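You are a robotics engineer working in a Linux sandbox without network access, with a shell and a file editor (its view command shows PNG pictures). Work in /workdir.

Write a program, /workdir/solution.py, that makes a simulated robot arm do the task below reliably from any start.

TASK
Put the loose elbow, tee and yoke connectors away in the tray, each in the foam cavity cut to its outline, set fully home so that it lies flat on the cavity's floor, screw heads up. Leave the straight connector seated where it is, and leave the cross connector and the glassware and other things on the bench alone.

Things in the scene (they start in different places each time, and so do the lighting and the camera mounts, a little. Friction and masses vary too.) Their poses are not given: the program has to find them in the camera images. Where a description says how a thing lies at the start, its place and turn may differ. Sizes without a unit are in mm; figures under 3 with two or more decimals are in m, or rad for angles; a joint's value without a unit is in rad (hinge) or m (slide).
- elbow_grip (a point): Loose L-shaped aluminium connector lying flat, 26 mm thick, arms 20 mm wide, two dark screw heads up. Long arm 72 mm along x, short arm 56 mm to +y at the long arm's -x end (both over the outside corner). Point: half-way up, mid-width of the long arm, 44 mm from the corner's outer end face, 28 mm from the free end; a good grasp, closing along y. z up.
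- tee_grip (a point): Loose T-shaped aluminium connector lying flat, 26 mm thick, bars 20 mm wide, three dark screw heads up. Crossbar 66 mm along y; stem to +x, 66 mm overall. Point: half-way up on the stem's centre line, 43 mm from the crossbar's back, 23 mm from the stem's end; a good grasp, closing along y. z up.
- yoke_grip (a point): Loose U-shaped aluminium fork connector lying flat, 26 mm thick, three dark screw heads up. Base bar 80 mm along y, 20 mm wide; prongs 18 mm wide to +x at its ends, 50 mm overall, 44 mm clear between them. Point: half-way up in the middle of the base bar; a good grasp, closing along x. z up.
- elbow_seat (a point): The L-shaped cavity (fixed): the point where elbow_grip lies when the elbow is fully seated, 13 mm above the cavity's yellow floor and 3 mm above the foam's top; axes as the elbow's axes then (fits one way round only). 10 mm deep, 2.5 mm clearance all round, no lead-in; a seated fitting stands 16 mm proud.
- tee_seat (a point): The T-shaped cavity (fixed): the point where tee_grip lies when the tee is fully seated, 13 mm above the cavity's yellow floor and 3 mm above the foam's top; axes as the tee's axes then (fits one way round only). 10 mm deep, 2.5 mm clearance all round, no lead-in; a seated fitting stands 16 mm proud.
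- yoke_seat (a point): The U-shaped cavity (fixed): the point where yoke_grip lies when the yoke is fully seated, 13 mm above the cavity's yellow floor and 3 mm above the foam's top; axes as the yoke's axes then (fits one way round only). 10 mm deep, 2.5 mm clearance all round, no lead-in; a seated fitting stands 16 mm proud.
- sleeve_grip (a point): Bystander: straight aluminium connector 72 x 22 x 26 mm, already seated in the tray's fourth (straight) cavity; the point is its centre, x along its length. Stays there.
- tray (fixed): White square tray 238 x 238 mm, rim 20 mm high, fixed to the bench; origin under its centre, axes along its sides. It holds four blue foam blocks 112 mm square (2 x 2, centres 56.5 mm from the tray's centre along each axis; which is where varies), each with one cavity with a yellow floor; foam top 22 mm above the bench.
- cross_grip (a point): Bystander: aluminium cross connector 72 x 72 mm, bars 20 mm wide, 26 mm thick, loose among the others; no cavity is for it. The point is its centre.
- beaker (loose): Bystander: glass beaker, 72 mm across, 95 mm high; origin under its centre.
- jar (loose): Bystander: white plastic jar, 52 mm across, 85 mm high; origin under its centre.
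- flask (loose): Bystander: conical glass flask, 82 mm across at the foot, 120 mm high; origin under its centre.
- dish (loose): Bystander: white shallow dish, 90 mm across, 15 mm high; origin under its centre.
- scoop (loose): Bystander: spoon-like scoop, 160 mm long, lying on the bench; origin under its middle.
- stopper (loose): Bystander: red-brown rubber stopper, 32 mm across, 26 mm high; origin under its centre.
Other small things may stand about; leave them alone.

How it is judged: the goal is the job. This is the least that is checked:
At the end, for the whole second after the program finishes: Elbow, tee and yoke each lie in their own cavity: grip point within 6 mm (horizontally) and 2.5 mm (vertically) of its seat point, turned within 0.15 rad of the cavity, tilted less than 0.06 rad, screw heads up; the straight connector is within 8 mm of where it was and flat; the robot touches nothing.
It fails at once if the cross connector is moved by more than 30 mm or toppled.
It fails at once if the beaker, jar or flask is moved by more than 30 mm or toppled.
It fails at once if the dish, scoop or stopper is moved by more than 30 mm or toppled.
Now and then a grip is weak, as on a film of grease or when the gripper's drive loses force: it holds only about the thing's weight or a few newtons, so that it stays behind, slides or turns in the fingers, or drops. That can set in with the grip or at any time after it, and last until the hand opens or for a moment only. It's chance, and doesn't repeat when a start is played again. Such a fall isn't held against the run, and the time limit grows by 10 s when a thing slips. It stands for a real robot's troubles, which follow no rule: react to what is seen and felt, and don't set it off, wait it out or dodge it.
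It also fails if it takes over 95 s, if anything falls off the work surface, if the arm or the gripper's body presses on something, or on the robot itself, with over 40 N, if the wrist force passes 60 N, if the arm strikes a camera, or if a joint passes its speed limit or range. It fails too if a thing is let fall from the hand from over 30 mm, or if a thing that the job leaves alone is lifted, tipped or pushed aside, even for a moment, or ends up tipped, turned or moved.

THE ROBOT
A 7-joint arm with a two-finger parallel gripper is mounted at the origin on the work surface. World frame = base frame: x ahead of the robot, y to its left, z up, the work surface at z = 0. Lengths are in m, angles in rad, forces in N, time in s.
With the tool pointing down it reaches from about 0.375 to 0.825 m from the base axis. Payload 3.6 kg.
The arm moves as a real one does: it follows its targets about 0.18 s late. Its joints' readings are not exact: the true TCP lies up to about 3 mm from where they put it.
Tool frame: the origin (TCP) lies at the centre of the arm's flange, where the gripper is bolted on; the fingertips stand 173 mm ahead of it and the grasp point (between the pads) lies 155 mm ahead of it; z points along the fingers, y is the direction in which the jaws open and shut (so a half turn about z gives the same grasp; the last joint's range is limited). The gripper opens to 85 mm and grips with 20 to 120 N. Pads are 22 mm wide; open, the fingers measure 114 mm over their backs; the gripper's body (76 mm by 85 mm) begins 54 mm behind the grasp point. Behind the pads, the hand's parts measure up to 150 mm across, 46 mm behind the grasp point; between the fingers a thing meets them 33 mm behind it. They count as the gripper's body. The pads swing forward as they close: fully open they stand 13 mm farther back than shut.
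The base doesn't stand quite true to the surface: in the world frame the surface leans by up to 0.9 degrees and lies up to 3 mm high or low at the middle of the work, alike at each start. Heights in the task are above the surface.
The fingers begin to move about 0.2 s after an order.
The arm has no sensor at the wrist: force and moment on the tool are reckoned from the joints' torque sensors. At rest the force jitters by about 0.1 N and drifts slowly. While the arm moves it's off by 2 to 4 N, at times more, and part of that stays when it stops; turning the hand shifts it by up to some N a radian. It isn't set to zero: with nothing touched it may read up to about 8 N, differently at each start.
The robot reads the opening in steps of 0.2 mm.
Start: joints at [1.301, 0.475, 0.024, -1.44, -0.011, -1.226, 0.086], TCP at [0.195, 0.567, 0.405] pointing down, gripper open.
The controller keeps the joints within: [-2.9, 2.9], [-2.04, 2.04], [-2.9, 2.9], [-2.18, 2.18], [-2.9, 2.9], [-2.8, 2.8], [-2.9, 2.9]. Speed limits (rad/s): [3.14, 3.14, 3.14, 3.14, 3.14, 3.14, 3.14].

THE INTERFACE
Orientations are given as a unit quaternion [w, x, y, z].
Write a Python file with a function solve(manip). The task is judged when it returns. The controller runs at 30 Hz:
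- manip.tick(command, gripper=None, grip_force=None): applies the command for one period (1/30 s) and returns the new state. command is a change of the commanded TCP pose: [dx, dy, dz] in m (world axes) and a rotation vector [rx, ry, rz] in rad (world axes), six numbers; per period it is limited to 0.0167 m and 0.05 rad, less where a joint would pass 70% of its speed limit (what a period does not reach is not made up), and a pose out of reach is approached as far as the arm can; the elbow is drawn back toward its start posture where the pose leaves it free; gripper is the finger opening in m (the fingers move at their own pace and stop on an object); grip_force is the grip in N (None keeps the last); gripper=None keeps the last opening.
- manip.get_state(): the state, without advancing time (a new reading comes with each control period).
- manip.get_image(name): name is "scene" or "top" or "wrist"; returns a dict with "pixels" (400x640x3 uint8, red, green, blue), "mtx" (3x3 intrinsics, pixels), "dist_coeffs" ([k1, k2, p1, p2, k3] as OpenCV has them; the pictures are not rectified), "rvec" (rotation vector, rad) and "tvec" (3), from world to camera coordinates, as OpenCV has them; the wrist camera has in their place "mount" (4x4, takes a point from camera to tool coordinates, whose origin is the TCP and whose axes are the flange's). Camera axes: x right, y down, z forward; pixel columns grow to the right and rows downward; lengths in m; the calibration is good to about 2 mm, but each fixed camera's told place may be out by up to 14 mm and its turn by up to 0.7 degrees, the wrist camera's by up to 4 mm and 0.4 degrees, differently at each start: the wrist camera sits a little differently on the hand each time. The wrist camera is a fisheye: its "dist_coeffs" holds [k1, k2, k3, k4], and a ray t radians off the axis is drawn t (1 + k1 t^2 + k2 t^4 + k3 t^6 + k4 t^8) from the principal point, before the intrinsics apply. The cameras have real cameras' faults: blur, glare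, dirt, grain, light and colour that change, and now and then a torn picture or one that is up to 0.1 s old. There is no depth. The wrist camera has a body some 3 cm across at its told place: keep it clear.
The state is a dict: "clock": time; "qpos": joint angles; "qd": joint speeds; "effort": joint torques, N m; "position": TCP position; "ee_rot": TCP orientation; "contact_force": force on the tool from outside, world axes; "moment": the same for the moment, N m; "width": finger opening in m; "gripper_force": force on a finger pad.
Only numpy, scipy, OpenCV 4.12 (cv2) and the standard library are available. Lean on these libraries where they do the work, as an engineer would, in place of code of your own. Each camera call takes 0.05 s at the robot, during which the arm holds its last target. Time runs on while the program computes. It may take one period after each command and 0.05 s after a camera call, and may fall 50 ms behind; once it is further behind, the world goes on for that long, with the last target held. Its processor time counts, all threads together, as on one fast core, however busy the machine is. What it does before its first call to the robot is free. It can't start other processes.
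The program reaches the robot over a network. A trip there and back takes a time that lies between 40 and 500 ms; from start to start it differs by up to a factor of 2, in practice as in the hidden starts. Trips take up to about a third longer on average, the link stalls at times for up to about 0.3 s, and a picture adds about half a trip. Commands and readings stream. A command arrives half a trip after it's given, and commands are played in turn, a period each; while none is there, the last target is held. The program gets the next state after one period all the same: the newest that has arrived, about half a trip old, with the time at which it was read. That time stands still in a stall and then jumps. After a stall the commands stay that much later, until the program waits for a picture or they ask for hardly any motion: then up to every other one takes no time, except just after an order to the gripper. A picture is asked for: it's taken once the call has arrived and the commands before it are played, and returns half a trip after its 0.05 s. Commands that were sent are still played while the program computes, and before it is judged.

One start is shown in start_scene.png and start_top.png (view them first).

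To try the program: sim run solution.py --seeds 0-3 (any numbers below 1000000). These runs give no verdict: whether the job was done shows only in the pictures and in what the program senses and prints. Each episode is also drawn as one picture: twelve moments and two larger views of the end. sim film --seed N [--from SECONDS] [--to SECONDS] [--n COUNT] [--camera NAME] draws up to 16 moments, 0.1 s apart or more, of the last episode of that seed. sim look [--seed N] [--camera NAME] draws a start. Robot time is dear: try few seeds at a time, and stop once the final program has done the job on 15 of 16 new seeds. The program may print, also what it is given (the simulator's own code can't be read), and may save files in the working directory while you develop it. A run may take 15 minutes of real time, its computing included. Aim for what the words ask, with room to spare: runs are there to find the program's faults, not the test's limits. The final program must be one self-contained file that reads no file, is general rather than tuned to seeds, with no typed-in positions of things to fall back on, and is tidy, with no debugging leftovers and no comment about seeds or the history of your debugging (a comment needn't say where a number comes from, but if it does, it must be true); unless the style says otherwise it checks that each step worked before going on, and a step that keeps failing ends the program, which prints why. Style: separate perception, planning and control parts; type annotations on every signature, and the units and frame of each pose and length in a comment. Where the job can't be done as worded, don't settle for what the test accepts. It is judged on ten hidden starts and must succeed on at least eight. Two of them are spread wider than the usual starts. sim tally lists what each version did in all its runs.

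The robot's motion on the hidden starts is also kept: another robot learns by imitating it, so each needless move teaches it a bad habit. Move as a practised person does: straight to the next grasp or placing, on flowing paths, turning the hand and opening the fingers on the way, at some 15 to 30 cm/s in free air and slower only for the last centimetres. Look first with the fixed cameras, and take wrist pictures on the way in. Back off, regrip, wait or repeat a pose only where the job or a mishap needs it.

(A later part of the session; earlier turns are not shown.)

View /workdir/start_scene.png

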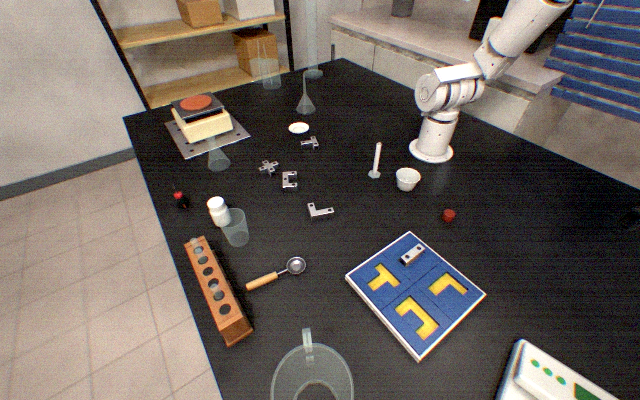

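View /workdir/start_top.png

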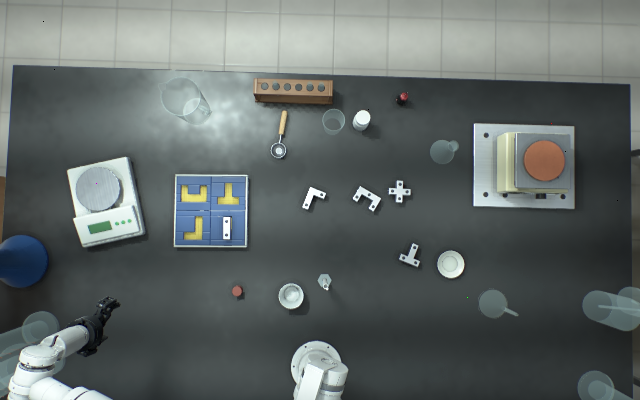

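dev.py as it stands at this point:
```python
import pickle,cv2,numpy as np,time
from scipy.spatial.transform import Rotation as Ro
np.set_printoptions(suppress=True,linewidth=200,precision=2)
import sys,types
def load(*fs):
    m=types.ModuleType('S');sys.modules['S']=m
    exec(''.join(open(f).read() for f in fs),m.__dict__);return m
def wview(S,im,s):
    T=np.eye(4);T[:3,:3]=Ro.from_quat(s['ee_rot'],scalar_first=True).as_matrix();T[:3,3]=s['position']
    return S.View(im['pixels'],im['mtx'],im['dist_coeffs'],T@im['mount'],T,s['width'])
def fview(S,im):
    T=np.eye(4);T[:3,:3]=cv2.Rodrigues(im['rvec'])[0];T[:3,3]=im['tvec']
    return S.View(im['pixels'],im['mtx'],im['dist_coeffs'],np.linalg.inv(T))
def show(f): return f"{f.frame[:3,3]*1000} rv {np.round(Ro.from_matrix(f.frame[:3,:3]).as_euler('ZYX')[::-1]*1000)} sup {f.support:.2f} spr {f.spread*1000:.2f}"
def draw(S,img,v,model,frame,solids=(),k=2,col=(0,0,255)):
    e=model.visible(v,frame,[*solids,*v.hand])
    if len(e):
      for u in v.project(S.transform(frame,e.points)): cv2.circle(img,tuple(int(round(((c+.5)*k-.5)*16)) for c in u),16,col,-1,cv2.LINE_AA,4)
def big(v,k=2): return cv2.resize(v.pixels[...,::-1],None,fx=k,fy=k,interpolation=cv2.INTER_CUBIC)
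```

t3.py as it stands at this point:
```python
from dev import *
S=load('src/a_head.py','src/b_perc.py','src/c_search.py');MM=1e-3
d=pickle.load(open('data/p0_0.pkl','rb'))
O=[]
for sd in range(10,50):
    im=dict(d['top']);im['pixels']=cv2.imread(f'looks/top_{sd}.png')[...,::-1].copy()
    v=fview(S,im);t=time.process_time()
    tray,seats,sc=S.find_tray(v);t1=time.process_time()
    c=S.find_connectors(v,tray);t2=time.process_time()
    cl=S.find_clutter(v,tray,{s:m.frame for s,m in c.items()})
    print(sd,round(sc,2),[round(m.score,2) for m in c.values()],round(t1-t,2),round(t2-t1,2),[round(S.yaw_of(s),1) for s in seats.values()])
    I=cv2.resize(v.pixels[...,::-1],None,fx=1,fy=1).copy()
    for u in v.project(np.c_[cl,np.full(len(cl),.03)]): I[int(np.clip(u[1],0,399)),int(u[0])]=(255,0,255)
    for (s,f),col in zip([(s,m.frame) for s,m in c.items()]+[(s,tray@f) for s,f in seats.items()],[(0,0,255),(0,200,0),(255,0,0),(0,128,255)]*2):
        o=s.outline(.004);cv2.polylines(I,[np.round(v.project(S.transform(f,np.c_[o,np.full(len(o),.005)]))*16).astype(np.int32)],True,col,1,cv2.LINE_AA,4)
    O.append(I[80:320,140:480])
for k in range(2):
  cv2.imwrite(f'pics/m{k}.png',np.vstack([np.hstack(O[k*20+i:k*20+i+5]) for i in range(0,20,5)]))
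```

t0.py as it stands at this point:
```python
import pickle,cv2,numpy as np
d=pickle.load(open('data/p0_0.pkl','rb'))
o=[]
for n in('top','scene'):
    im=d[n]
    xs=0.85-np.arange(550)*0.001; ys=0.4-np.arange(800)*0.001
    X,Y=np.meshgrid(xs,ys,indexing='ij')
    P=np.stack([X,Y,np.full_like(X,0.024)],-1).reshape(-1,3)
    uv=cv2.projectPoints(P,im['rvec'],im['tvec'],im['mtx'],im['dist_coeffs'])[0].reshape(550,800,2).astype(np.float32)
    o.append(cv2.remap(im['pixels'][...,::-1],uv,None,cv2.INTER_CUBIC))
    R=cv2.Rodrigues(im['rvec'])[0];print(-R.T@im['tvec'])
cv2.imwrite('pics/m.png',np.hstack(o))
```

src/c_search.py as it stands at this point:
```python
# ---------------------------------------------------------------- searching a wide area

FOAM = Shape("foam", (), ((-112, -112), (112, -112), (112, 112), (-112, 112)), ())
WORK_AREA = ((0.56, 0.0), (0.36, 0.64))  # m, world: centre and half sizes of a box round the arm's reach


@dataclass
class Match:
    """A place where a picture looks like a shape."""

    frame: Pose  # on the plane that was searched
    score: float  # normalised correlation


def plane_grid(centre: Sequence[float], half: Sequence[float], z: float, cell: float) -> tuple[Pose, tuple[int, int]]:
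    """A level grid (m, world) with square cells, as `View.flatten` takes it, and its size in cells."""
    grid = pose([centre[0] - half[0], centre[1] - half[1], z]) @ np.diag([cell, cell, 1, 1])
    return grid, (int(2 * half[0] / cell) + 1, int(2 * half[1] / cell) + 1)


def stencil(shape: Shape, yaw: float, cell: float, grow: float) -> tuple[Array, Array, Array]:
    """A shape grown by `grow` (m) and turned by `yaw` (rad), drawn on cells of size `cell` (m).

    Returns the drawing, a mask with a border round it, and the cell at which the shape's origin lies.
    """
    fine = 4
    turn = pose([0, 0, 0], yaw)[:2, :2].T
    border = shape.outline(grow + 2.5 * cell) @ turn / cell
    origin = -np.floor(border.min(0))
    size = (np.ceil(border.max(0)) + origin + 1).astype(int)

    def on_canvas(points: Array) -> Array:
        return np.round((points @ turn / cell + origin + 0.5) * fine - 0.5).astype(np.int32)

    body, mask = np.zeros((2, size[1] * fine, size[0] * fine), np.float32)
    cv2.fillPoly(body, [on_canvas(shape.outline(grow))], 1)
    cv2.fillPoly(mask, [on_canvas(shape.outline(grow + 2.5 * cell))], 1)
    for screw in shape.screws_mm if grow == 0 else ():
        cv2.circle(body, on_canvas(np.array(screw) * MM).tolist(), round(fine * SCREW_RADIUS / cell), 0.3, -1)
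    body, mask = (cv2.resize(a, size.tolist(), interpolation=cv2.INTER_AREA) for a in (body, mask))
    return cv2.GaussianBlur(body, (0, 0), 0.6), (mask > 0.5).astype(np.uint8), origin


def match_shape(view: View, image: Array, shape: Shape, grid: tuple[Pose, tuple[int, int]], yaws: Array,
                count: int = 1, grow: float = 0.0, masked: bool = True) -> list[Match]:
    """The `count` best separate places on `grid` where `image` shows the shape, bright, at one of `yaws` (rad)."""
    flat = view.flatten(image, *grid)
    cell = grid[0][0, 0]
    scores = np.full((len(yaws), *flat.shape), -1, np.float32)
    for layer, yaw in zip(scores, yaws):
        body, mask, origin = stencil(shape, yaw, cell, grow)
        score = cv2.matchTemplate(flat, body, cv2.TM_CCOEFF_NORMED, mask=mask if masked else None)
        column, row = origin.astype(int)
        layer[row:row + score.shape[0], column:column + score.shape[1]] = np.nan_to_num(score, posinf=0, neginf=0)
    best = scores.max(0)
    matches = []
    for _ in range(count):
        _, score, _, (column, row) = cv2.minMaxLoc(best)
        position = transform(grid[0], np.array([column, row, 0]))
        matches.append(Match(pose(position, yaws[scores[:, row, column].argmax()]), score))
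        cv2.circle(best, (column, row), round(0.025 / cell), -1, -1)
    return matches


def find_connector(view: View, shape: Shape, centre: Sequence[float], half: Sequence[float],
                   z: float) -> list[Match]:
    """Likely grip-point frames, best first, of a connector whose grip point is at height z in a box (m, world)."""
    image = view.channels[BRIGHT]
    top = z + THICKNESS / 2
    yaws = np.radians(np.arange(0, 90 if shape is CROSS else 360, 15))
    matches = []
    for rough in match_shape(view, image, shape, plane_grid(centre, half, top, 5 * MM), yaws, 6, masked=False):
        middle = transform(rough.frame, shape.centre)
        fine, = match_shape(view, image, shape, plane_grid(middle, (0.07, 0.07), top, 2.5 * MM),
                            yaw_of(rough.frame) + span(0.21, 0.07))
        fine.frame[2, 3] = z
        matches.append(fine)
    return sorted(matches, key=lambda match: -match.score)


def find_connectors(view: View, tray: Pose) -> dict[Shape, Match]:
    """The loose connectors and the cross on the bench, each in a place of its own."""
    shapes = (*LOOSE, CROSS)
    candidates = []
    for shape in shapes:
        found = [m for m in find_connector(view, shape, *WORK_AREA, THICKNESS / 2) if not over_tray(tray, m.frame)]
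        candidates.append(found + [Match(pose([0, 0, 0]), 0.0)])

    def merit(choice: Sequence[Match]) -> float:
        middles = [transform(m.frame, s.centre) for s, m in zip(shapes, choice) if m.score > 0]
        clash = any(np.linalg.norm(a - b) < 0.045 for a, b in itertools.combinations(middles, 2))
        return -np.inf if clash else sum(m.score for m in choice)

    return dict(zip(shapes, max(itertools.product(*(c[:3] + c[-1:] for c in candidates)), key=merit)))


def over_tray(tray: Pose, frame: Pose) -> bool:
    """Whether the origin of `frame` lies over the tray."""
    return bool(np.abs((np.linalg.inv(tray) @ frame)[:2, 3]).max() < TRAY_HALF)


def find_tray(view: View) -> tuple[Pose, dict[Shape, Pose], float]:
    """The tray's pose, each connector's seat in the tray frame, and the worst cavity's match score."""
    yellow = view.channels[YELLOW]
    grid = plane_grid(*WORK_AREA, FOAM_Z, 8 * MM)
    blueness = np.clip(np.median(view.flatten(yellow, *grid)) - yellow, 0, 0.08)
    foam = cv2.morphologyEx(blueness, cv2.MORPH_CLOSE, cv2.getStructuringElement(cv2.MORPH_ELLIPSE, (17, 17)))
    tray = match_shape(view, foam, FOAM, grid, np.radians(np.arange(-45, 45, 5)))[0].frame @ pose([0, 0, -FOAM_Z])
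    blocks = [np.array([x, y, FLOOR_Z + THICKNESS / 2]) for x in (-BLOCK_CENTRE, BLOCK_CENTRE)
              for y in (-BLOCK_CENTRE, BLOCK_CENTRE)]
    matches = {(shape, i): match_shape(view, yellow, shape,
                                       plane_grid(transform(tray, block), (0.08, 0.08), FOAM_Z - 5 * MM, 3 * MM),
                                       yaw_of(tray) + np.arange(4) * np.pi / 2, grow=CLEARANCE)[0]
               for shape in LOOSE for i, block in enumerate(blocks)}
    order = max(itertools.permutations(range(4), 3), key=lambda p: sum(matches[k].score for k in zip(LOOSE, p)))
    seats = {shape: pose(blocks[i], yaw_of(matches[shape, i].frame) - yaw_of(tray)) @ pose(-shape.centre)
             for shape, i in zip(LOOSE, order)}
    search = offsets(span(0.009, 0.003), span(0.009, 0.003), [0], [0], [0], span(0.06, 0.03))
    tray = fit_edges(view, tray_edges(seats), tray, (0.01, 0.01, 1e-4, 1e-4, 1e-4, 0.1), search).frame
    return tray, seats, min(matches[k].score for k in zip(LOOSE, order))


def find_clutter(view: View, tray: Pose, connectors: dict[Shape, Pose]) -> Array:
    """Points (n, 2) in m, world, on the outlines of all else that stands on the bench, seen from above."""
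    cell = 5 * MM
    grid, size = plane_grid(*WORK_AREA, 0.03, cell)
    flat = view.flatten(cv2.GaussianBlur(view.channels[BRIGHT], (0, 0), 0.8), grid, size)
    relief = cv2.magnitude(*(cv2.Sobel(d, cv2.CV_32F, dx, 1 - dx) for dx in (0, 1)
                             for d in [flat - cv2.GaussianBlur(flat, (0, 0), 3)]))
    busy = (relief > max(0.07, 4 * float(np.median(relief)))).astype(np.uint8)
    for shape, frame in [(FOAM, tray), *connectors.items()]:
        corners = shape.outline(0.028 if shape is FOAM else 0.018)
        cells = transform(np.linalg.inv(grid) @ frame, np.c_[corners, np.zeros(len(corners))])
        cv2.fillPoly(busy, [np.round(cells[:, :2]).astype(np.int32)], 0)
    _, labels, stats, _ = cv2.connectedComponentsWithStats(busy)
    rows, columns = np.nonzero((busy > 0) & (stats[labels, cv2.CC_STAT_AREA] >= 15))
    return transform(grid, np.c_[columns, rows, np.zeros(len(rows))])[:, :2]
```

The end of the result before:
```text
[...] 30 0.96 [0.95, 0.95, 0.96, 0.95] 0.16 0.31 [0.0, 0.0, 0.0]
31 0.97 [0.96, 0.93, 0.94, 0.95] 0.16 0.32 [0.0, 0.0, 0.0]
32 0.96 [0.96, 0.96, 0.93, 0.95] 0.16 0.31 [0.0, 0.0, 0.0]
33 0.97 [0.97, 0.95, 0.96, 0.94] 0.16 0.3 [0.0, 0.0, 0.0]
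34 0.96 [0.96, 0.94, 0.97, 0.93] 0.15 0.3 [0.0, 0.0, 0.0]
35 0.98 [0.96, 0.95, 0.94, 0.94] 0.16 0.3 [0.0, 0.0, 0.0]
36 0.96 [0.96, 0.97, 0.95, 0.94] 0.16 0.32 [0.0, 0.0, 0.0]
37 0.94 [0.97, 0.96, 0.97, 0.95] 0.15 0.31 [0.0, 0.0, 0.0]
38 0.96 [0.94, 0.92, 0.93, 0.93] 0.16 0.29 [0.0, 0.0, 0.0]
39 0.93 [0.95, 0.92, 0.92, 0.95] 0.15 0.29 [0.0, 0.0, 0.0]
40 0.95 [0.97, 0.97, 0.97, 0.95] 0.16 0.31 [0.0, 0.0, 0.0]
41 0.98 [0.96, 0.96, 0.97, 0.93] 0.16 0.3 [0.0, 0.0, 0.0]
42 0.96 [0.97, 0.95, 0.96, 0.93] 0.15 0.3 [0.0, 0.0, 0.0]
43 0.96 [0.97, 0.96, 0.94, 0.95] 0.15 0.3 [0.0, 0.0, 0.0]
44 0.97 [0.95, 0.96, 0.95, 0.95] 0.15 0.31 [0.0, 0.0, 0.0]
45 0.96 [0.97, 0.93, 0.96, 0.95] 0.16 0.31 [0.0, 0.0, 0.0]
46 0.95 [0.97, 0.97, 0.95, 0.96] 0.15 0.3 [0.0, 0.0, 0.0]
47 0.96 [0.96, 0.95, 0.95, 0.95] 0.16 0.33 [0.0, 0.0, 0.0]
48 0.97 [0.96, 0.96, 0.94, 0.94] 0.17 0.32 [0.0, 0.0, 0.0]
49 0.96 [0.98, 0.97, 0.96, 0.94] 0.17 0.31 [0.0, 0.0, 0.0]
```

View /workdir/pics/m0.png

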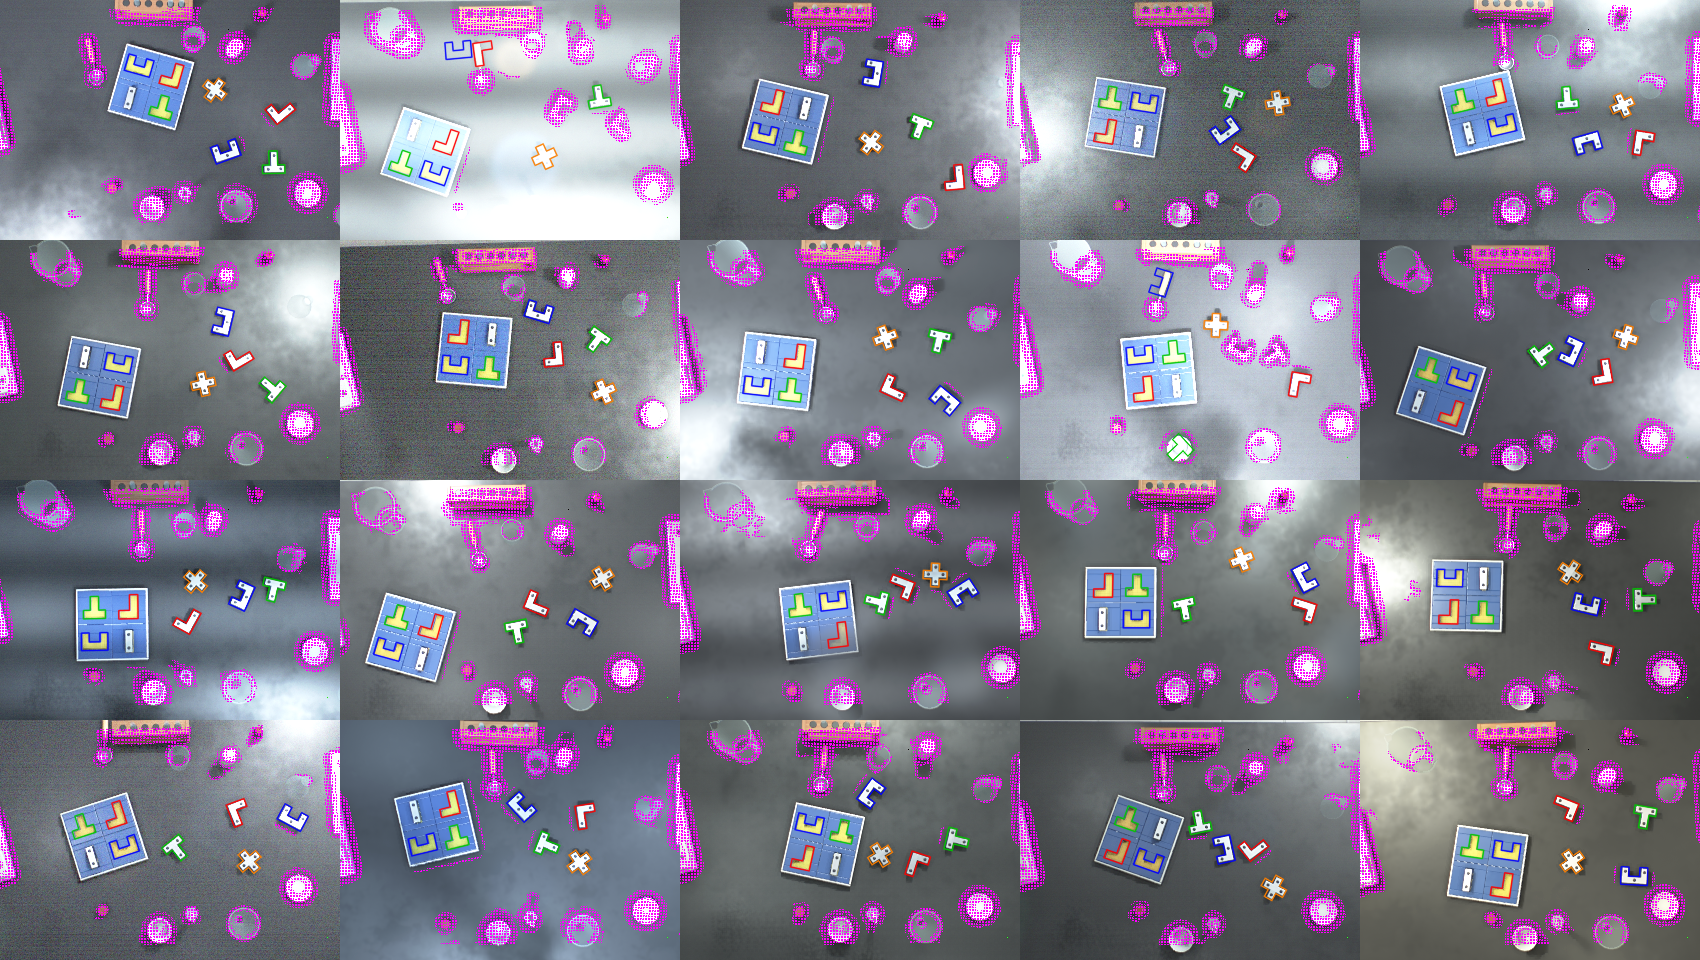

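```bash
cd /workdir; for s in $(seq 50 109); do f=$(sim look --seed $s --camera top | awk '{print $2}'); mv $f looks/top_$s.png; done
cat > t4.py <<'E'
from dev import *
import sys
S=load('src/a_head.py','src/b_perc.py','src/c_search.py');MM=1e-3
d=pickle.load(open('data/p0_0.pkl','rb'))
def mk(cell,masked,count,step):
  def fc(view,shape,centre,half,z):
    image = view.channels[0]; top=z+.013
    yaws = np.radians(np.arange(0, 90 if shape is S.CROSS else 360, step))
    matches = []
    for rough in S.match_shape(view, image, shape, S.plane_grid(centre, half, top, cell), yaws, count, masked=masked):
        middle = S.transform(rough.frame, shape.centre)
        fine, = S.match_shape(view, image, shape, S.plane_grid(middle, (0.07, 0.07), top, 2.5 * MM), S.yaw_of(rough.frame) + S.span(0.14, 0.07))
        fine.frame[2, 3] = z
        matches.append(fine)
    return sorted(matches, key=lambda match: -match.score)
  return fc
opt=[(.005,False,12,15),(.005,True,6,15),(.006,True,8,15),(.005,True,8,20)][int(sys.argv[1])]
S.find_connector=mk(*opt);out=[];T=[]
for sd in range(10,110):
    im=dict(d['top']);im['pixels']=cv2.imread(f'looks/top_{sd}.png')[...,::-1].copy()
    v=fview(S,im)
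    tray,seats,sc=S.find_tray(v);t1=time.process_time()
    c=S.find_connectors(v,tray);T.append(time.process_time()-t1)
    if min(sc,*[m.score for m in c.values()])<.87: out.append((sd,round(sc,2),[round(m.score,2) for m in c.values()]))
print(opt,np.mean(T),out)
E
for k in 0 1 2 3; do OMP_NUM_THREADS=1 python3 t4.py $k & done; wait
```

```text
(0.005, False, 12, 15) 0.41784450663999967 [(11, 0.92, [0.61, 0.91, 0.59, 0.9]), (18, 0.94, [0.93, 0.51, 0.64, 0.87]), (77, 0.84, [0.96, 0.96, 0.97, 0.95])]
(0.006, True, 8, 15) 0.5968619610500001 [(11, 0.92, [0.88, 0.93, 0.85, 0.89]), (18, 0.94, [0.94, 0.9, 0.9, 0.85]), (77, 0.84, [0.96, 0.95, 0.97, 0.94])]
(0.005, True, 8, 20) 0.6445719533699996 [(11, 0.92, [0.88, 0.91, 0.85, 0.9]), (18, 0.94, [0.93, 0.91, 0.89, 0.87]), (77, 0.84, [0.95, 0.96, 0.95, 0.95])]
(0.005, True, 6, 15) 0.7156152267100004 [(11, 0.92, [0.87, 0.91, 0.85, 0.9]), (18, 0.94, [0.93, 0.91, 0.89, 0.87]), (77, 0.84, [0.96, 0.96, 0.97, 0.95])]
```

```bash
cd /workdir; python3 - <<'E'
s=open('src/c_search.py').read()
s=s.replace("count: int = 1, grow: float = 0.0, masked: bool = True)","count: int = 1, grow: float = 0.0)")
s=s.replace("mask=mask if masked else None","mask=mask").replace("top, 5 * MM), yaws, 6, masked=False)","top, 6 * MM), yaws, 6)").replace("span(0.21, 0.07)","span(0.14, 0.07)")
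s+='''# ---------------------------------------------------------------- what is known of the bench

GOOD_MATCH = 0.75  # correlation
GOOD_SUPPORT = 0.7


@dataclass
class Bench:
    """The present belief about where things are."""

    tray: Pose
    seats: dict[Shape, Pose]  # tray frame
    loose: dict[Shape, Pose]  # the connectors still to be put away
    clutter: Array  # (n, 2) m, world
    drift: Array = field(default_factory=lambda: np.zeros(3))  # m, world: wrist camera's view less the survey's
    tray_seen: bool = False  # whether `tray` comes from the wrist camera

    def seat(self, shape: Shape) -> Pose:
        """Where a connector's grip point belongs."""
        return self.tray @ self.seats[shape]

    def shift(self, by: Array) -> None:
        """Move all that only the fixed cameras have seen by (3,) m, world."""
        move = pose(by)
        self.loose = {shape: move @ frame for shape, frame in self.loose.items()}
        self.clutter = self.clutter + by[:2]
        if not self.tray_seen:
            self.tray = move @ self.tray

    def seated(self) -> list[Solid]:
        """The connectors that are in the tray, the straight one as a box that covers it either way round."""
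        solids = [(self.seat(shape), shape.boxes) for shape in LOOSE if shape not in self.loose]
        free_block = -sum(transform(seat, shape.centre) for shape, seat in self.seats.items()) * [1, 1, -1 / 3]
        return [*solids, (self.tray @ pose(free_block), np.array([[[-0.038, -0.038, -0.013], [0.038, 0.038, 0.013]]]))]


def survey(views: Iterable[View]) -> Bench:
    """Find the tray and the connectors, taking further fixed-camera views only while something is missing."""
    bench, overview, cross = None, None, {}
    for view in views:
        overview = overview or view
        tray, seats, score = find_tray(view)
        if score < GOOD_MATCH - 0.15:
            continue
        bench = bench or Bench(tray, seats, {}, np.empty((0, 2)))
        align = pose(bench.tray[:3, 3] - tray[:3, 3])
        for shape, match in find_connectors(view, tray).items():
            if match.score > GOOD_MATCH:
                (cross if shape is CROSS else bench.loose).setdefault(shape, align @ match.frame)
        if len(bench.loose) == len(LOOSE):
            bench.clutter = find_clutter(overview, bench.tray, {**bench.loose, **cross})
            return bench
    missing = ", ".join(shape.name for shape in LOOSE if shape not in bench.loose) if bench else "tray"
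    raise StepFailed(f"the fixed cameras do not show: {missing}")


def locate_lying(view: View, shape: Shape, guess: Pose, reach: float) -> Fit:
    """A connector that lies flat within `reach` (m) of `guess`."""
    search = offsets(span(reach, 0.003), span(reach, 0.003), [0], [0], [0], span(0.08, 0.08))
    return fit_edges(view, EDGES[shape], guess, (0.03, 0.03, 0.008, 0.015, 0.015, 0.2), search)


def locate_any_tilt(view: View, shape: Shape, guess: Pose) -> Fit:
    """A connector near `guess` that may have slid or tipped."""
    near = span(0.012, 0.004)
    search = offsets(near, near, span(0.006, 0.006), span(0.25, 0.25), span(0.25, 0.25), span(0.1, 0.1))
    return fit_edges(view, EDGES[shape], guess, (0.02, 0.02, 0.01, 0.3, 0.3, 0.3), search)


def locate_held(view: View, shape: Shape, in_hand: Pose) -> Fit:
    """The connector between the fingers, expected at `in_hand` (tool frame); the result is in the world frame."""
    expected = view.tool @ in_hand
    search = offsets(span(0.006, 0.002), span(0.006, 0.002), [0], [0], [0], [0])
    return fit_edges(view, EDGES[shape], expected, (0.004, 0.004, 0.002, 0.015, 0.015, 0.02), search)


def locate_tray(view: View, bench: Bench, solids: Sequence[Solid]) -> Fit:
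    """The tray, partly hidden by `solids`."""
    model = tray_edges({shape: bench.seats[shape] for shape in bench.loose})
    search = offsets(span(0.021, 0.003), span(0.021, 0.003), span(0.005, 0.005), [0], [0], span(0.025, 0.025))
    return fit_edges(view, model, bench.tray, (0.02, 0.02, 0.008, 0.015, 0.015, 0.05), search,
                     [*solids, *bench.seated()])


'''
open('src/c_search.py','w').write(s)
E
cat > src/d_plan.py <<'E'
# ======================================================================================
# Planning
# ======================================================================================
# A "hand" is a 6-vector in the world frame: x, y, z of the point between the fingertips (m),
# the heading of the tool's x axis (rad, not wrapped), and the tool's lean from straight
# down as a rotation vector about x and y (rad). A path is one hand per control period.

PERIOD = 1 / 30
TRAVEL_SPEED, LIFT_SPEED = 0.30, 0.20  # m/s at most
TURN_SPEED = 1.35  # rad/s at most
WRIST_RANGE = 2.85  # rad: heading of the tool either side of the direction from the base
CARRY_Z = 0.078  # m, fingertips: a held connector passes well over those that are seated
LOOK_ABOVE_GRIP = 0.055  # m, fingertips over a grip point
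LOOK_ABOVE_SEAT = 0.030  # m, grip point over its seat
CLUTTER_Z = 0.15  # m, fingertips: lower than this, glassware is in the way
DOWN = np.diag([1.0, -1.0, -1.0, 1.0])  # turns a z-up frame into a tool frame that points down


def tool_pose(hand: Array) -> Pose:
    """The TCP frame of a hand."""
    frame = pose(hand[:3], hand[3]) @ DOWN
    frame[:3, :3] = Rotation.from_rotvec([*hand[4:], 0]).as_matrix() @ frame[:3, :3]
    return frame @ pose([0, 0, -TIP_AHEAD])


def hand_of(tool: Pose, near_heading: float) -> Array:
    """The hand of a TCP frame, with its heading within a half turn of `near_heading` (rad)."""
    lean = Rotation.align_vectors(tool[:3, 2], [0, 0, -1])[0]
    heading = yaw_of(lean.inv().as_matrix() @ tool[:3, :3])
    return np.r_[transform(tool, np.array([0, 0, TIP_AHEAD])), near_heading + wrap(heading - near_heading),
                 lean.as_rotvec()[:2]]


def raised(hand: Array, height: float) -> Array:
    """The same hand, `height` (m) higher."""
    return hand + [0, 0, height, 0, 0, 0]


def grip(shape: Shape, flipped: bool) -> Pose:
    """A connector's frame in the tool frame when held with the fingertips half-way down its sides."""
    return pose([0, 0, TIP_AHEAD]) @ DOWN @ pose([0, 0, 0], -shape.grasp_yaw + np.pi * flipped)


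def bearing(position: Array) -> float:
    """Direction (rad) from the base to a position (m, world)."""
    return float(np.arctan2(position[1], position[0]))


def hand_for(frame: Pose, in_hand: Pose, near_heading: float | None = None) -> Array:
    """The hand that has a connector at `frame` when it holds it at `in_hand` (tool frame).

    A lean too small to matter is left out. The heading is the one the last joint allows,
    unless `near_heading` (rad) is given.
    """
    hand = hand_of(frame @ np.linalg.inv(in_hand), bearing(frame[:3, 3]) if near_heading is None else near_heading)
    if np.linalg.norm(hand[4:]) < 0.06:
        hand[4:] = 0
    return hand


def ease(share: Array, ramp: float = 0.5) -> Array:
    """Progress 0..1 against the share of time gone; speed swells and fades over `ramp` of the time each."""
    def swell(u: Array) -> Array:
        u = np.clip(u, 0, None)
        rising = np.minimum(u, ramp)
        return (rising - ramp / np.pi * np.sin(np.pi * rising / ramp)) / 2 + u - rising

    share = np.clip(share, 0, 1)
    return (swell(share) - swell(share - 1 + ramp)) / (1 - ramp)


def timing(least: float) -> tuple[float, float]:
    """Duration (s) and ramp share of a smooth move that would take `least` (s) at full speed."""
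    ramp_time = min(0.55, 0.15 + 0.6 * np.sqrt(least))
    duration = max(least + ramp_time, 2 * ramp_time)
    return duration, ramp_time / duration


def travel_time(start: Array, goal: Array) -> float:
    """Time (s) that the level part of a move between two hands takes at full speed."""
    return max(np.linalg.norm((goal - start)[:2]) / TRAVEL_SPEED, np.linalg.norm((goal - start)[3:]) / TURN_SPEED)


def clock(duration: float) -> Array:
    """The ends (s) of the control periods that cover `duration` (s), as a column."""
    return PERIOD * np.arange(1, np.ceil(duration / PERIOD) + 1)[:, None]


def arch(start: Array, goal: Array, top: float, bow: float) -> Array:
    """One flowing path: up to height `top` (m), across with a sideways `bow` (m), and straight down at the end."""
    top = max(top, start[2], goal[2])
    rise, fall = top - start[2], top - goal[2]
    up, across, down = (timing(t) for t in (rise / LIFT_SPEED, travel_time(start, goal), fall / LIFT_SPEED))
    times = clock(up[0])[:, 0]
    set_off = PERIOD * np.sum(rise * (1 - ease(times / up[0], up[1])) > 0.04)
    end = max(set_off + across[0] + 0.25, up[0] + down[0] if rise > 0.005 else down[0])
    t = clock(end)
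    progress = ease((t - set_off) / across[0], across[1])
    path = start + (goal - start) * progress
    chord = (goal - start)[:2]
    path[:, :2] += 4 * progress * (1 - progress) * bow * chord[::-1] * [-1, 1] / (np.linalg.norm(chord) + 1e-9)
    path[:, 2:3] = start[2] + rise * ease(t / up[0], up[1]) - fall * ease((t - end) / down[0] + 1, down[1])
    return path


def route(start: Array, goal: Array, clutter: Array) -> Array:
    """The most direct arch that stays in reach and keeps off the clutter (n, 2), or else one over it."""
    def room(hands: Array) -> Array:
        gaps = np.linalg.norm(hands[:, None, :2] - clutter, axis=2).min(1, initial=np.inf)
        return np.where(hands[:, 2] < CLUTTER_Z, gaps, np.inf)

    ends = np.array([start, goal])
    room_needed = min(0.075, room(ends).min() - 0.008)
    radius_needed = min(0.39, np.linalg.norm(ends[:, :2], axis=1).min() - 0.002)
    for top in (CARRY_Z, CLUTTER_Z + 0.025):
        for bow in (0.0, 0.025, -0.025, 0.05, -0.05, 0.08, -0.08):
            path = arch(start, goal, top, bow)
            probes = path[::3]
            if np.linalg.norm(probes[:, :2], axis=1).min() >= radius_needed and room(probes).min() >= room_needed:
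                return path
    return arch(start, goal, CLUTTER_Z + 0.025, 0.0)


def swoop(start: Array, goal: Array, duration: float, level_share: float) -> Array:
    """A short path of `duration` (s) whose level part is over after `level_share` of the time."""
    t = clock(duration) / duration
    path = start + (goal - start) * ease(t / level_share)
    path[:, 2:3] = start[2] + (goal[2] - start[2]) * ease(t)
    return path


def next_job(hand: Array, bench: Bench) -> tuple[Shape, bool]:
    """The connector to fetch next, and whether with the hand flipped: the start of the quickest tour of all."""
    legs = {}
    for shape, flipped in itertools.product(bench.loose, (False, True)):
        pick, place = (hand_for(frame, grip(shape, flipped)) for frame in (bench.loose[shape], bench.seat(shape)))
        strain = sum(max(0.0, abs(h[3] - bearing(h)) - WRIST_RANGE) for h in (pick, place))
        legs[shape, flipped] = pick, place, travel_time(pick, place) + 100 * strain

    def duration(tour: Sequence[tuple[Shape, bool]]) -> float:
        starts = [hand, *(legs[job][1] for job in tour)]
        return sum(travel_time(start, legs[job][0]) + legs[job][2] for start, job in zip(starts, tour))

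    tours = (list(zip(order, flips)) for order in itertools.permutations(bench.loose)
             for flips in itertools.product((False, True), repeat=len(order)))
    return min(tours, key=duration)[0]


E
cat > src/e_ctrl.py <<'E'
# ======================================================================================
# Control
# ======================================================================================

OPEN = 0.042  # m between the fingers, round a 20 mm bar
GRIP_FORCE = 45.0  # N


class Robot:
    """The arm, the gripper and the cameras."""

    def __init__(self, manip: Any) -> None:
        self.manip = manip
        self.state = manip.get_state()
        self.target = hand_of(self.tool, bearing(self.state["position"]))  # the hand last commanded

    @property
    def tool(self) -> Pose:
        """The TCP frame as last read."""
        frame = pose(self.state["position"])
        frame[:3, :3] = Rotation.from_quat(self.state["ee_rot"], scalar_first=True).as_matrix()
        return frame

    @property
    def hand(self) -> Array:
        """The hand as last read."""
        return hand_of(self.tool, self.target[3])

    def step(self, target: Array, opening: float | None = None) -> None:
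        """Command a hand, and optionally a finger opening (m), for one period."""
        old, new = tool_pose(self.target), tool_pose(target)
        turn = Rotation.from_matrix(new[:3, :3] @ old[:3, :3].T).as_rotvec()
        self.state = self.manip.tick(np.r_[new[:3, 3] - old[:3, 3], turn], gripper=opening,
                                     grip_force=None if opening is None else GRIP_FORCE)
        self.target = target.copy()

    def follow(self, path: Array, opening: float | None = None) -> None:
        for i, target in enumerate(path):
            self.step(target, opening if i == 0 else None)

    def hold_until(self, done: Callable[[], bool], timeout: float) -> bool:
        for _ in clock(timeout):
            if done():
                return True
            self.step(self.target)
        return False

    def fixed_view(self, name: str) -> View:
        """A picture from a fixed camera."""
        image = self.manip.get_image(name)
        from_world = pose(np.ravel(image["tvec"]))
        from_world[:3, :3] = cv2.Rodrigues(np.asarray(image["rvec"]))[0]
        return View(image["pixels"], image["mtx"], image["dist_coeffs"], np.linalg.inv(from_world))

    def wrist_view(self) -> View:
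        """A picture from the wrist camera."""
        before = self.hand
        image = self.manip.get_image("wrist")
        self.state = self.manip.get_state()
        print('   moved during picture', np.round((self.hand - before) * 1000, 1), 'err', np.round((self.hand - self.target) * 1000, 1))
        tool = tool_pose(0.4 * before + 0.6 * self.hand)
        return View(image["pixels"], image["mtx"], image["dist_coeffs"], tool @ image["mount"], tool,
                    self.state["width"])


def dbg(name, f, ref):
    d = np.linalg.inv(ref) @ f.frame
    print(f"  {name}: d {np.round(d[:3,3]*1000,1)} r {np.round(Rotation.from_matrix(d[:3,:3]).as_rotvec()*1000)} sup {f.support:.2f} spr {f.spread*1000:.2f}")


def solve(manip: Any) -> None:
    robot = Robot(manip)
    bench = survey(robot.fixed_view(name) for name in ("top", "scene", "top", "scene"))
    while bench.loose:
        shape, flipped = next_job(robot.target, bench)
        in_hand = grip(shape, flipped)
        print(shape.name, flipped, robot.state['clock'])
        look = raised(hand_for(bench.loose[shape], in_hand), LOOK_ABOVE_GRIP)
        robot.follow(route(robot.target, look, bench.clutter), OPEN)
        view = robot.wrist_view()
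        fit = locate_lying(view, shape, bench.loose[shape], 0.033)
        NOTE('lying', view, shape, fit, bench)
        dbg('lying', fit, bench.loose[shape])
        assert fit.support > .6
        bench.shift(fit.frame[:3, 3] - bench.loose[shape][:3, 3])
        grasp = hand_for(fit.frame, in_hand, look[3])
        robot.follow(swoop(robot.target, grasp, 0.9, 0.55))
        robot.step(grasp, 0.0)
        robot.hold_until(lambda: robot.state['gripper_force'] > 20, 1.5)
        print('  grip', robot.state['width'], robot.state['gripper_force'], np.round((robot.hand - grasp) * 1000, 1), robot.state['qpos'][6])
        look = raised(hand_for(bench.seat(shape), in_hand), LOOK_ABOVE_SEAT)
        robot.follow(route(robot.target, look, bench.clutter))
        view = robot.wrist_view()
        held = locate_held(view, shape, in_hand)
        dbg('held', held, view.tool @ in_hand)
        NOTE('held', view, shape, held, bench)
        tray = locate_tray(view, bench, [(held.frame, shape.boxes)])
        dbg('tray', tray, bench.tray)
        NOTE('tray', view, shape, tray, bench)
        assert held.support > .6 and tray.support > .5
        bench.tray, bench.tray_seen = tray.frame, True
        in_hand = np.linalg.inv(view.tool) @ held.frame
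        home = hand_for(bench.seat(shape), in_hand, look[3])
        robot.follow(swoop(robot.target, raised(home, 0.013), 0.6, 0.7))
        f0 = robot.state['contact_force'][2]
        for i in range(60):
            robot.step(raised(robot.target, -0.010 * PERIOD))
            if i % 2 == 0: print('    ', np.round((robot.target-home)[2]*1000,1), np.round((robot.hand - home) * 1000, 1), np.round(robot.state['contact_force'], 1))
            if robot.state['contact_force'][2] - f0 > 9: break
        robot.step(robot.target, OPEN)
        robot.hold_until(lambda: robot.state['width'] > 0.03, 1.5)
        view = robot.wrist_view()
        fit = locate_any_tilt(view, shape, bench.seat(shape))
        dbg('seated', fit, bench.seat(shape))
        NOTE('seated', view, shape, fit, bench)
        del bench.loose[shape]
    robot.follow(swoop(robot.target, raised(robot.target, 0.06), 0.7, 1))
E
cat > harness.py <<'E'

import pickle as _p, copy as _c, os as _o
_LOG={'ticks':[],'notes':[],'images':[]}
def NOTE(tag,view,shape,fit,bench):
    _LOG['notes'].append(dict(tag=tag,view=(view.pixels,view.intrinsics,view.distortion,view.camera,view.tool,view.opening),shape=shape.name,frame=fit.frame,tray=bench.tray,seats={s.name:f for s,f in bench.seats.items()},loose=[s.name for s in bench.loose]))
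class _M:
    def __init__(s,m): s.m=m
    def get_state(s): return s.m.get_state()
    def tick(s,c,gripper=None,grip_force=None):
        r=s.m.tick(c,gripper=gripper,grip_force=grip_force);_LOG['ticks'].append((np.array(c),gripper,r));return r
    def get_image(s,n):
        a=s.m.get_state();i=s.m.get_image(n);_LOG['images'].append((n,i,a,s.m.get_state(),len(_LOG['ticks'])));return i
_solve=solve
def solve(manip):
    np.set_printoptions(suppress=True,linewidth=200)
    try: _solve(_M(manip))
    finally:
        k=f"data/run_{int(1e6*abs(_LOG['images'][0][1]['tvec'][0]))}_{len(_o.listdir('data'))}.pkl";print(k)
        _p.dump(_LOG,open(k,'wb'))
E
cat src/[a-e]_*.py harness.py > trial.py; sim run trial.py --seeds 1
```

```text
seed 1: ran (38.56 s, 1.05 s of it while the program computed)
  peaks (forces smoothed over 0.04 s; joint_speed as a share of its limit): {'wrist_N': 32.5, 'joint_speed': 0.53}
  printed:
    elbow False 0.0
       moved during picture [ -0.2  -0.4 -12.   -6.1  -0.3   3.1] err [-0.7  1.7  4.1 -0.3  4.4  1.9]
      lying: d [-3.7 25.4  1.2] r [ -0.   2. -62.] sup 1.00 spr 2.54
      grip 0.01869 47.61433660984039 [-1.9  3.9 -0.   7.7  1.3  7.3] 2.491700085259941
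       moved during picture [ -1.4  -0.6 -13.1   7.6  -2.7   3.8] err [ 1.3  0.2  4.3  1.9 -3.3 -6.1]
      held: d [ 0.2  3.3 -0.8] r [-2.  1.  4.] sup 0.89 spr 1.00
      tray: d [-11.8   5.3   6.8] r [ 9.  3. -0.] sup 0.84 spr 0.12
         12.7 [ 1.6  0.4 18.2  1.6 -3.6 -3.1] [-2.  -1.4 -1.8]
         12.0 [ 1.   0.3 16.9  1.3 -3.5 -3.1] [-1.2 -0.7 -3. ]
         11.3 [ 0.6  0.2 15.9  1.1 -3.5 -3. ] [-1.5 -0.9 -3.3]
         10.7 [ 0.2  0.1 15.   0.9 -3.6 -2.9] [-1.4 -1.6 -1.7]
         10.0 [-0.1 -0.  14.3  0.8 -3.8 -2.5] [-2.4 -3.1 -2.7]
         9.3 [-0.5 -0.2 13.5  0.8 -4.1 -1.9] [-1.5 -2.8 -2.1]
         8.7 [-0.9 -0.4 12.7  0.7 -4.4 -1.3] [-0.5 -1.7 -1.4]
         8.0 [-1.2 -0.6 12.   0.7 -4.6 -0.8] [-1.6 -3.2 -1.8]
         7.3 [-1.6 -0.7 11.2  0.7 -4.9 -0.3] [-0.5 -3.  -1.6]
         6.7 [-1.3 -0.6 10.6  0.7 -4.7 -0.7] [-0.3 -2.1 -1.9]
         6.0 [-0.8 -0.4 10.1  0.7 -4.3 -1.4] [-1.3 -2.9 -2.2]
         5.3 [-0.5 -0.3  9.6  0.7 -4.1 -1.8] [-2.1 -3.  -2.6]
         4.7 [-0.3 -0.1  9.   0.7 -4.  -2.2] [-2.5 -2.9 -3.3]
         4.0 [-0.2 -0.1  8.5  0.7 -3.8 -2.4] [-2.8 -4.4 -2.2]
         3.3 [-0.1 -0.   7.8  0.7 -3.8 -2.6] [-2.1 -3.3 -2.8]
         2.7 [-0.   0.   7.1  0.6 -3.7 -2.7] [-2.  -3.6 -2.1]
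         2.0 [ 0.   0.   6.6  0.6 -3.7 -2.7] [-1.7 -4.  -1.8]
         1.3 [ 0.1  0.1  5.8  0.6 -3.6 -2.8] [-1.7 -3.5 -1.3]
         0.7 [ 0.1  0.1  5.3  0.6 -3.6 -2.9] [-1.6 -3.1 -2.3]
         0.0 [ 0.1  0.1  4.5  0.6 -3.6 -2.9] [-2.1 -2.6 -1.4]
         -0.7 [ 0.1  0.1  3.9  0.6 -3.6 -2.9] [-2.4 -2.9 -0.7]
         -1.3 [ 0.2  0.1  3.2  0.6 -3.6 -2.9] [-2.5 -3.  -1.4]
         -2.0 [ 0.2  0.1  2.6  0.6 -3.6 -2.9] [-3.2 -3.2  0.4]
         -2.7 [ 0.2  0.1  1.9  0.6 -3.6 -3. ] [-3.2 -1.8  1. ]
         -3.3 [ 0.2  0.1  1.3  0.6 -3.6 -3. ] [-3.2 -1.2  0.8]
         -4.0 [ 0.2  0.1  0.5  0.6 -3.6 -3. ] [-3.4 -0.5  0.9]
         -4.7 [ 0.2  0.1 -0.1  0.6 -3.6 -3. ] [-3.7 -1.1  0.3]
         -5.3 [ 0.2  0.1 -0.7  0.6 -3.6 -3. ] [-4.1 -1.1 -0.2]
         -6.0 [ 0.2  0.1 -1.4  0.6 -3.6 -3. ] [-2.6 -1.5 -0.7]
         -6.7 [ 0.2  0.1 -2.1  0.6 -3.6 -3. ] [-2.4 -1.6 -1.4]
       moved during picture [-0.   0.  -0.1  0.   0.1 -0.1] err [ 0.3  0.1  1.7  0.6 -3.5 -3.3]
      seated: d [ 7.9 -1.4  2.6] r [ 101. -191.  -43.] sup 0.85 spr 2.69
    tee False 13.6167
       moved during picture [  3.8   2.2 -12.6  17.9  -0.9  -0.6] err [ 2.9  3.1  5.   4.8  1.9 -6.3]
      lying: d [-3.3 10.5 -4.3] r [ -8.   2. -21.] sup 0.97 spr 0.88
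      grip 0.018868 45.43809008784592 [-0.   1.4  1.9  0.5  3.  -3.3] -2.3253047517285776
       moved during picture [  0.6   3.3 -13.3  -4.8   1.1   1.9] err [ 0.9  1.8  4.5  0.5 -0.8 -5.6]
      held: d [-2.3  3.4 -0.2] r [-2. -0. -2.] sup 0.81 spr 1.09
      tray: d [-0.4 -0.9  0.4] r [ 2. -4.  5.] sup 0.87 spr 0.54
         12.7 [-0.2  0.4 20.5 -1.2 -3.6 -2.9] [-0.6 -2.6 -0.5]
         12.0 [-0.1  0.1 18.  -0.6 -3.7 -2.6] [-1.7 -1.9 -1.8]
         11.3 [ 0.   0.  16.3  0.2 -3.7 -2.6] [-1.5 -0.3 -1. ]
         10.7 [ 0.1  0.1 15.4  1.  -3.6 -2.8] [-2.5 -1.3 -1. ]
         10.0 [ 0.2  0.1 14.6  1.  -3.5 -3. ] [-3.7  0.5 -0.5]
         9.3 [ 0.2  0.1 14.   1.  -3.5 -3.1] [-3.  -0.9 -0.3]
         8.7 [ 0.2  0.1 13.3  0.9 -3.5 -3.1] [-3.  -0.3 -0.8]
         8.0 [ 0.2  0.1 12.6  0.9 -3.5 -3.1] [-1.5 -1.6 -1.2]
         7.3 [ 0.2  0.1 12.   0.8 -3.5 -3.1] [-1.5 -1.9 -0.8]
         6.7 [ 0.2  0.1 11.3  0.8 -3.5 -3.1] [-2.  -2.5 -1. ]
         6.0 [ 0.2  0.1 10.6  0.8 -3.5 -3.1] [-1.2 -1.4 -1.7]
         5.3 [ 0.2  0.1 10.   0.7 -3.5 -3.1] [-1.9 -1.1 -1. ]
         4.7 [ 0.2  0.1  9.2  0.7 -3.5 -3. ] [-1.8 -0.3 -1.5]
         4.0 [ 0.2  0.1  8.6  0.7 -3.5 -3. ] [-1.7 -1.2 -1.4]
         3.3 [ 0.2  0.1  7.9  0.7 -3.5 -3. ] [-1.4 -1.6 -1.6]
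         2.7 [ 0.2  0.1  7.3  0.7 -3.6 -3. ] [-1.5 -1.6 -1.9]
         2.0 [ 0.2  0.1  6.6  0.6 -3.6 -3. ] [-0.4 -3.1 -1.3]
         1.3 [ 0.2  0.1  5.9  0.6 -3.6 -3. ] [-1.4 -2.2 -2.5]
         0.7 [ 0.2  0.1  5.2  0.6 -3.6 -3. ] [-1.8 -0.8 -2.2]
         0.0 [ 0.2  0.1  4.6  0.6 -3.6 -3. ] [-1.8 -1.9 -2.7]
         -0.7 [ 0.2  0.1  3.9  0.6 -3.6 -3. ] [-2.  -2.3 -2.7]
         -1.3 [ 0.2  0.1  3.2  0.6 -3.6 -3. ] [-3.  -1.6 -0.9]
         -2.0 [ 0.2  0.1  2.5  0.6 -3.6 -3. ] [-3.1 -1.6 -0.8]
         -2.7 [ 0.2  0.1  2.   0.6 -3.6 -3. ] [-3.4 -1.6 -1.6]
         -3.3 [ 0.2  0.1  1.2  0.6 -3.6 -3. ] [-3.2 -0.5 -2.1]
         -4.0 [ 0.2  0.1  0.5  0.6 -3.6 -3. ] [-3.5 -1.5 -1.8]
         -4.7 [ 0.2  0.1 -0.1  0.6 -3.6 -3. ] [-2.3 -0.9 -2.5]
         -5.3 [ 0.2  0.1 -0.8  0.6 -3.6 -3. ] [-1.5 -1.2 -2.5]
         -6.0 [ 0.2  0.1 -1.5  0.6 -3.6 -3. ] [-1.3 -1.3 -2. ]
         -6.7 [ 0.2  0.1 -2.   0.6 -3.5 -3. ] [-2.3 -0.7 -1.3]
       moved during picture [ 0.3  0.  -0.4 -0.8  0.2 -0.6] err [ 0.  -0.   1.5  1.1 -3.9 -2.4]
      seated: d [-3.   0.  -8.9] r [-27.  49.  52.] sup 1.00 spr 3.14
    yoke False 25.4083
       moved during picture [  0.2   3.5 -14.    6.3   2.8   3. ] err [ 0.5 -0.5  4.7  0.1 -4.1 -4.5]
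      lying: d [-9.3  0.2  4.5] r [11.  3.  9.] sup 1.00 spr 0.46
      grip 0.018512 48.59288692474365 [ 0.3 -0.   2.2 -1.7 -4.1 -2.5] -0.4363541573140939
       moved during picture [ -0.2  -1.4 -11.8   1.5  -3.7   1.9] err [ 0.7  2.   4.2  4.3  3.8 -6.2]
      held: d [-3.1 -0.5 -3.1] r [-3. -8. -1.] sup 0.96 spr 0.42
      tray: d [ 1.8 -6.  -7.9] r [-7. 27. -7.] sup 0.90 spr 0.39
         12.7 [-0.8  1.  21.7  0.6  3.  -3.3] [ 1.5 -0.5 -3.9]
         12.0 [ 0.2  0.6 18.4 -1.   3.4 -3.5] [ 1.1  0.5 -1.9]
         11.3 [ 0.6  0.1 16.7 -2.1  3.1 -3.3] [ 0.8  0.8 -2.3]
         10.7 [ 1.2 -0.3 15.4 -3.2  3.1 -3.5] [ 1.2 -0.5 -1.2]
         10.0 [ 1.4 -0.4 14.6 -3.7  3.2 -3.7] [ 0.2 -1.4 -1.2]
         9.3 [ 1.5 -0.4 14.  -3.7  3.2 -3.8] [ 0.1 -1.1 -1. ]
         8.7 [ 1.3 -0.1 13.2 -3.   3.2 -3.8] [ 0.2 -1.1 -0.8]
         8.0 [ 1.   0.3 12.7 -2.   3.2 -3.7] [ 0.6 -1.1 -1.6]
         7.3 [ 0.7  0.7 11.9 -0.9  3.2 -3.7] [ 0.4 -0.3  0. ]
         6.7 [ 0.5  1.  11.2 -0.2  3.2 -3.7] [ 1.1 -0.3 -0.4]
         6.0 [ 0.4  1.1 10.6  0.2  3.1 -3.6] [ 0.6 -0.6 -2.5]
         5.3 [ 0.3  1.2 10.   0.5  3.1 -3.6] [ 0.6 -0.9 -2.7]
         4.7 [ 0.3  1.3  9.2  0.7  3.1 -3.6] [ 2.4 -0.1 -2.4]
         4.0 [ 0.2  1.3  8.6  0.8  3.1 -3.6] [ 2.1 -0.1 -2.2]
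         3.3 [ 0.2  1.3  8.   0.8  3.  -3.6] [ 1.4 -1.1 -1.1]
         2.7 [ 0.2  1.3  7.3  0.8  3.  -3.6] [ 1.3 -0.3 -1.8]
         2.0 [ 0.2  1.3  6.5  0.8  3.  -3.6] [ 1.1  0.7 -1.1]
         1.3 [ 0.2  1.3  5.9  0.7  3.  -3.6] [ 0.5  0.5 -0.2]
         0.7 [ 0.3  1.3  5.3  0.7  3.  -3.6] [ 0.4  0.5 -0.9]
         0.0 [ 0.3  1.3  4.6  0.7  3.  -3.6] [ 0.6  0.3 -1.3]
         -0.7 [ 0.3  1.3  3.9  0.7  3.  -3.6] [-0.1 -0.4 -2.2]
         -1.3 [ 0.3  1.3  3.2  0.7  3.  -3.6] [-0.9 -0.9 -1.9]
         -2.0 [ 0.3  1.2  2.6  0.6  3.  -3.6] [ 0.  -0.3 -1.8]
         -2.7 [ 0.3  1.2  1.9  0.7  3.  -3.6] [-0.5 -0.8 -1.5]
         -3.3 [ 0.2  1.2  1.6  0.9  2.5 -3.3] [-0.3 -0.7  4.1]
         -4.0 [ 0.1  1.2  1.3  0.8  1.7 -3. ] [-0.9 -0.9  9.2]
       moved during picture [-0.1 -1.4 -0.8 -1.2 -1.4  1.7] err [-0.3  2.4  1.5  2.7  3.4 -4. ]
      seated: d [ 1.6  1.6 -1.7] r [ 42. -70.   1.] sup 0.99 spr 0.70
    data/run_48857_2.pkl
seed 1 drawn, picture: /workdir/pics/film_3_1.png
1 run
```

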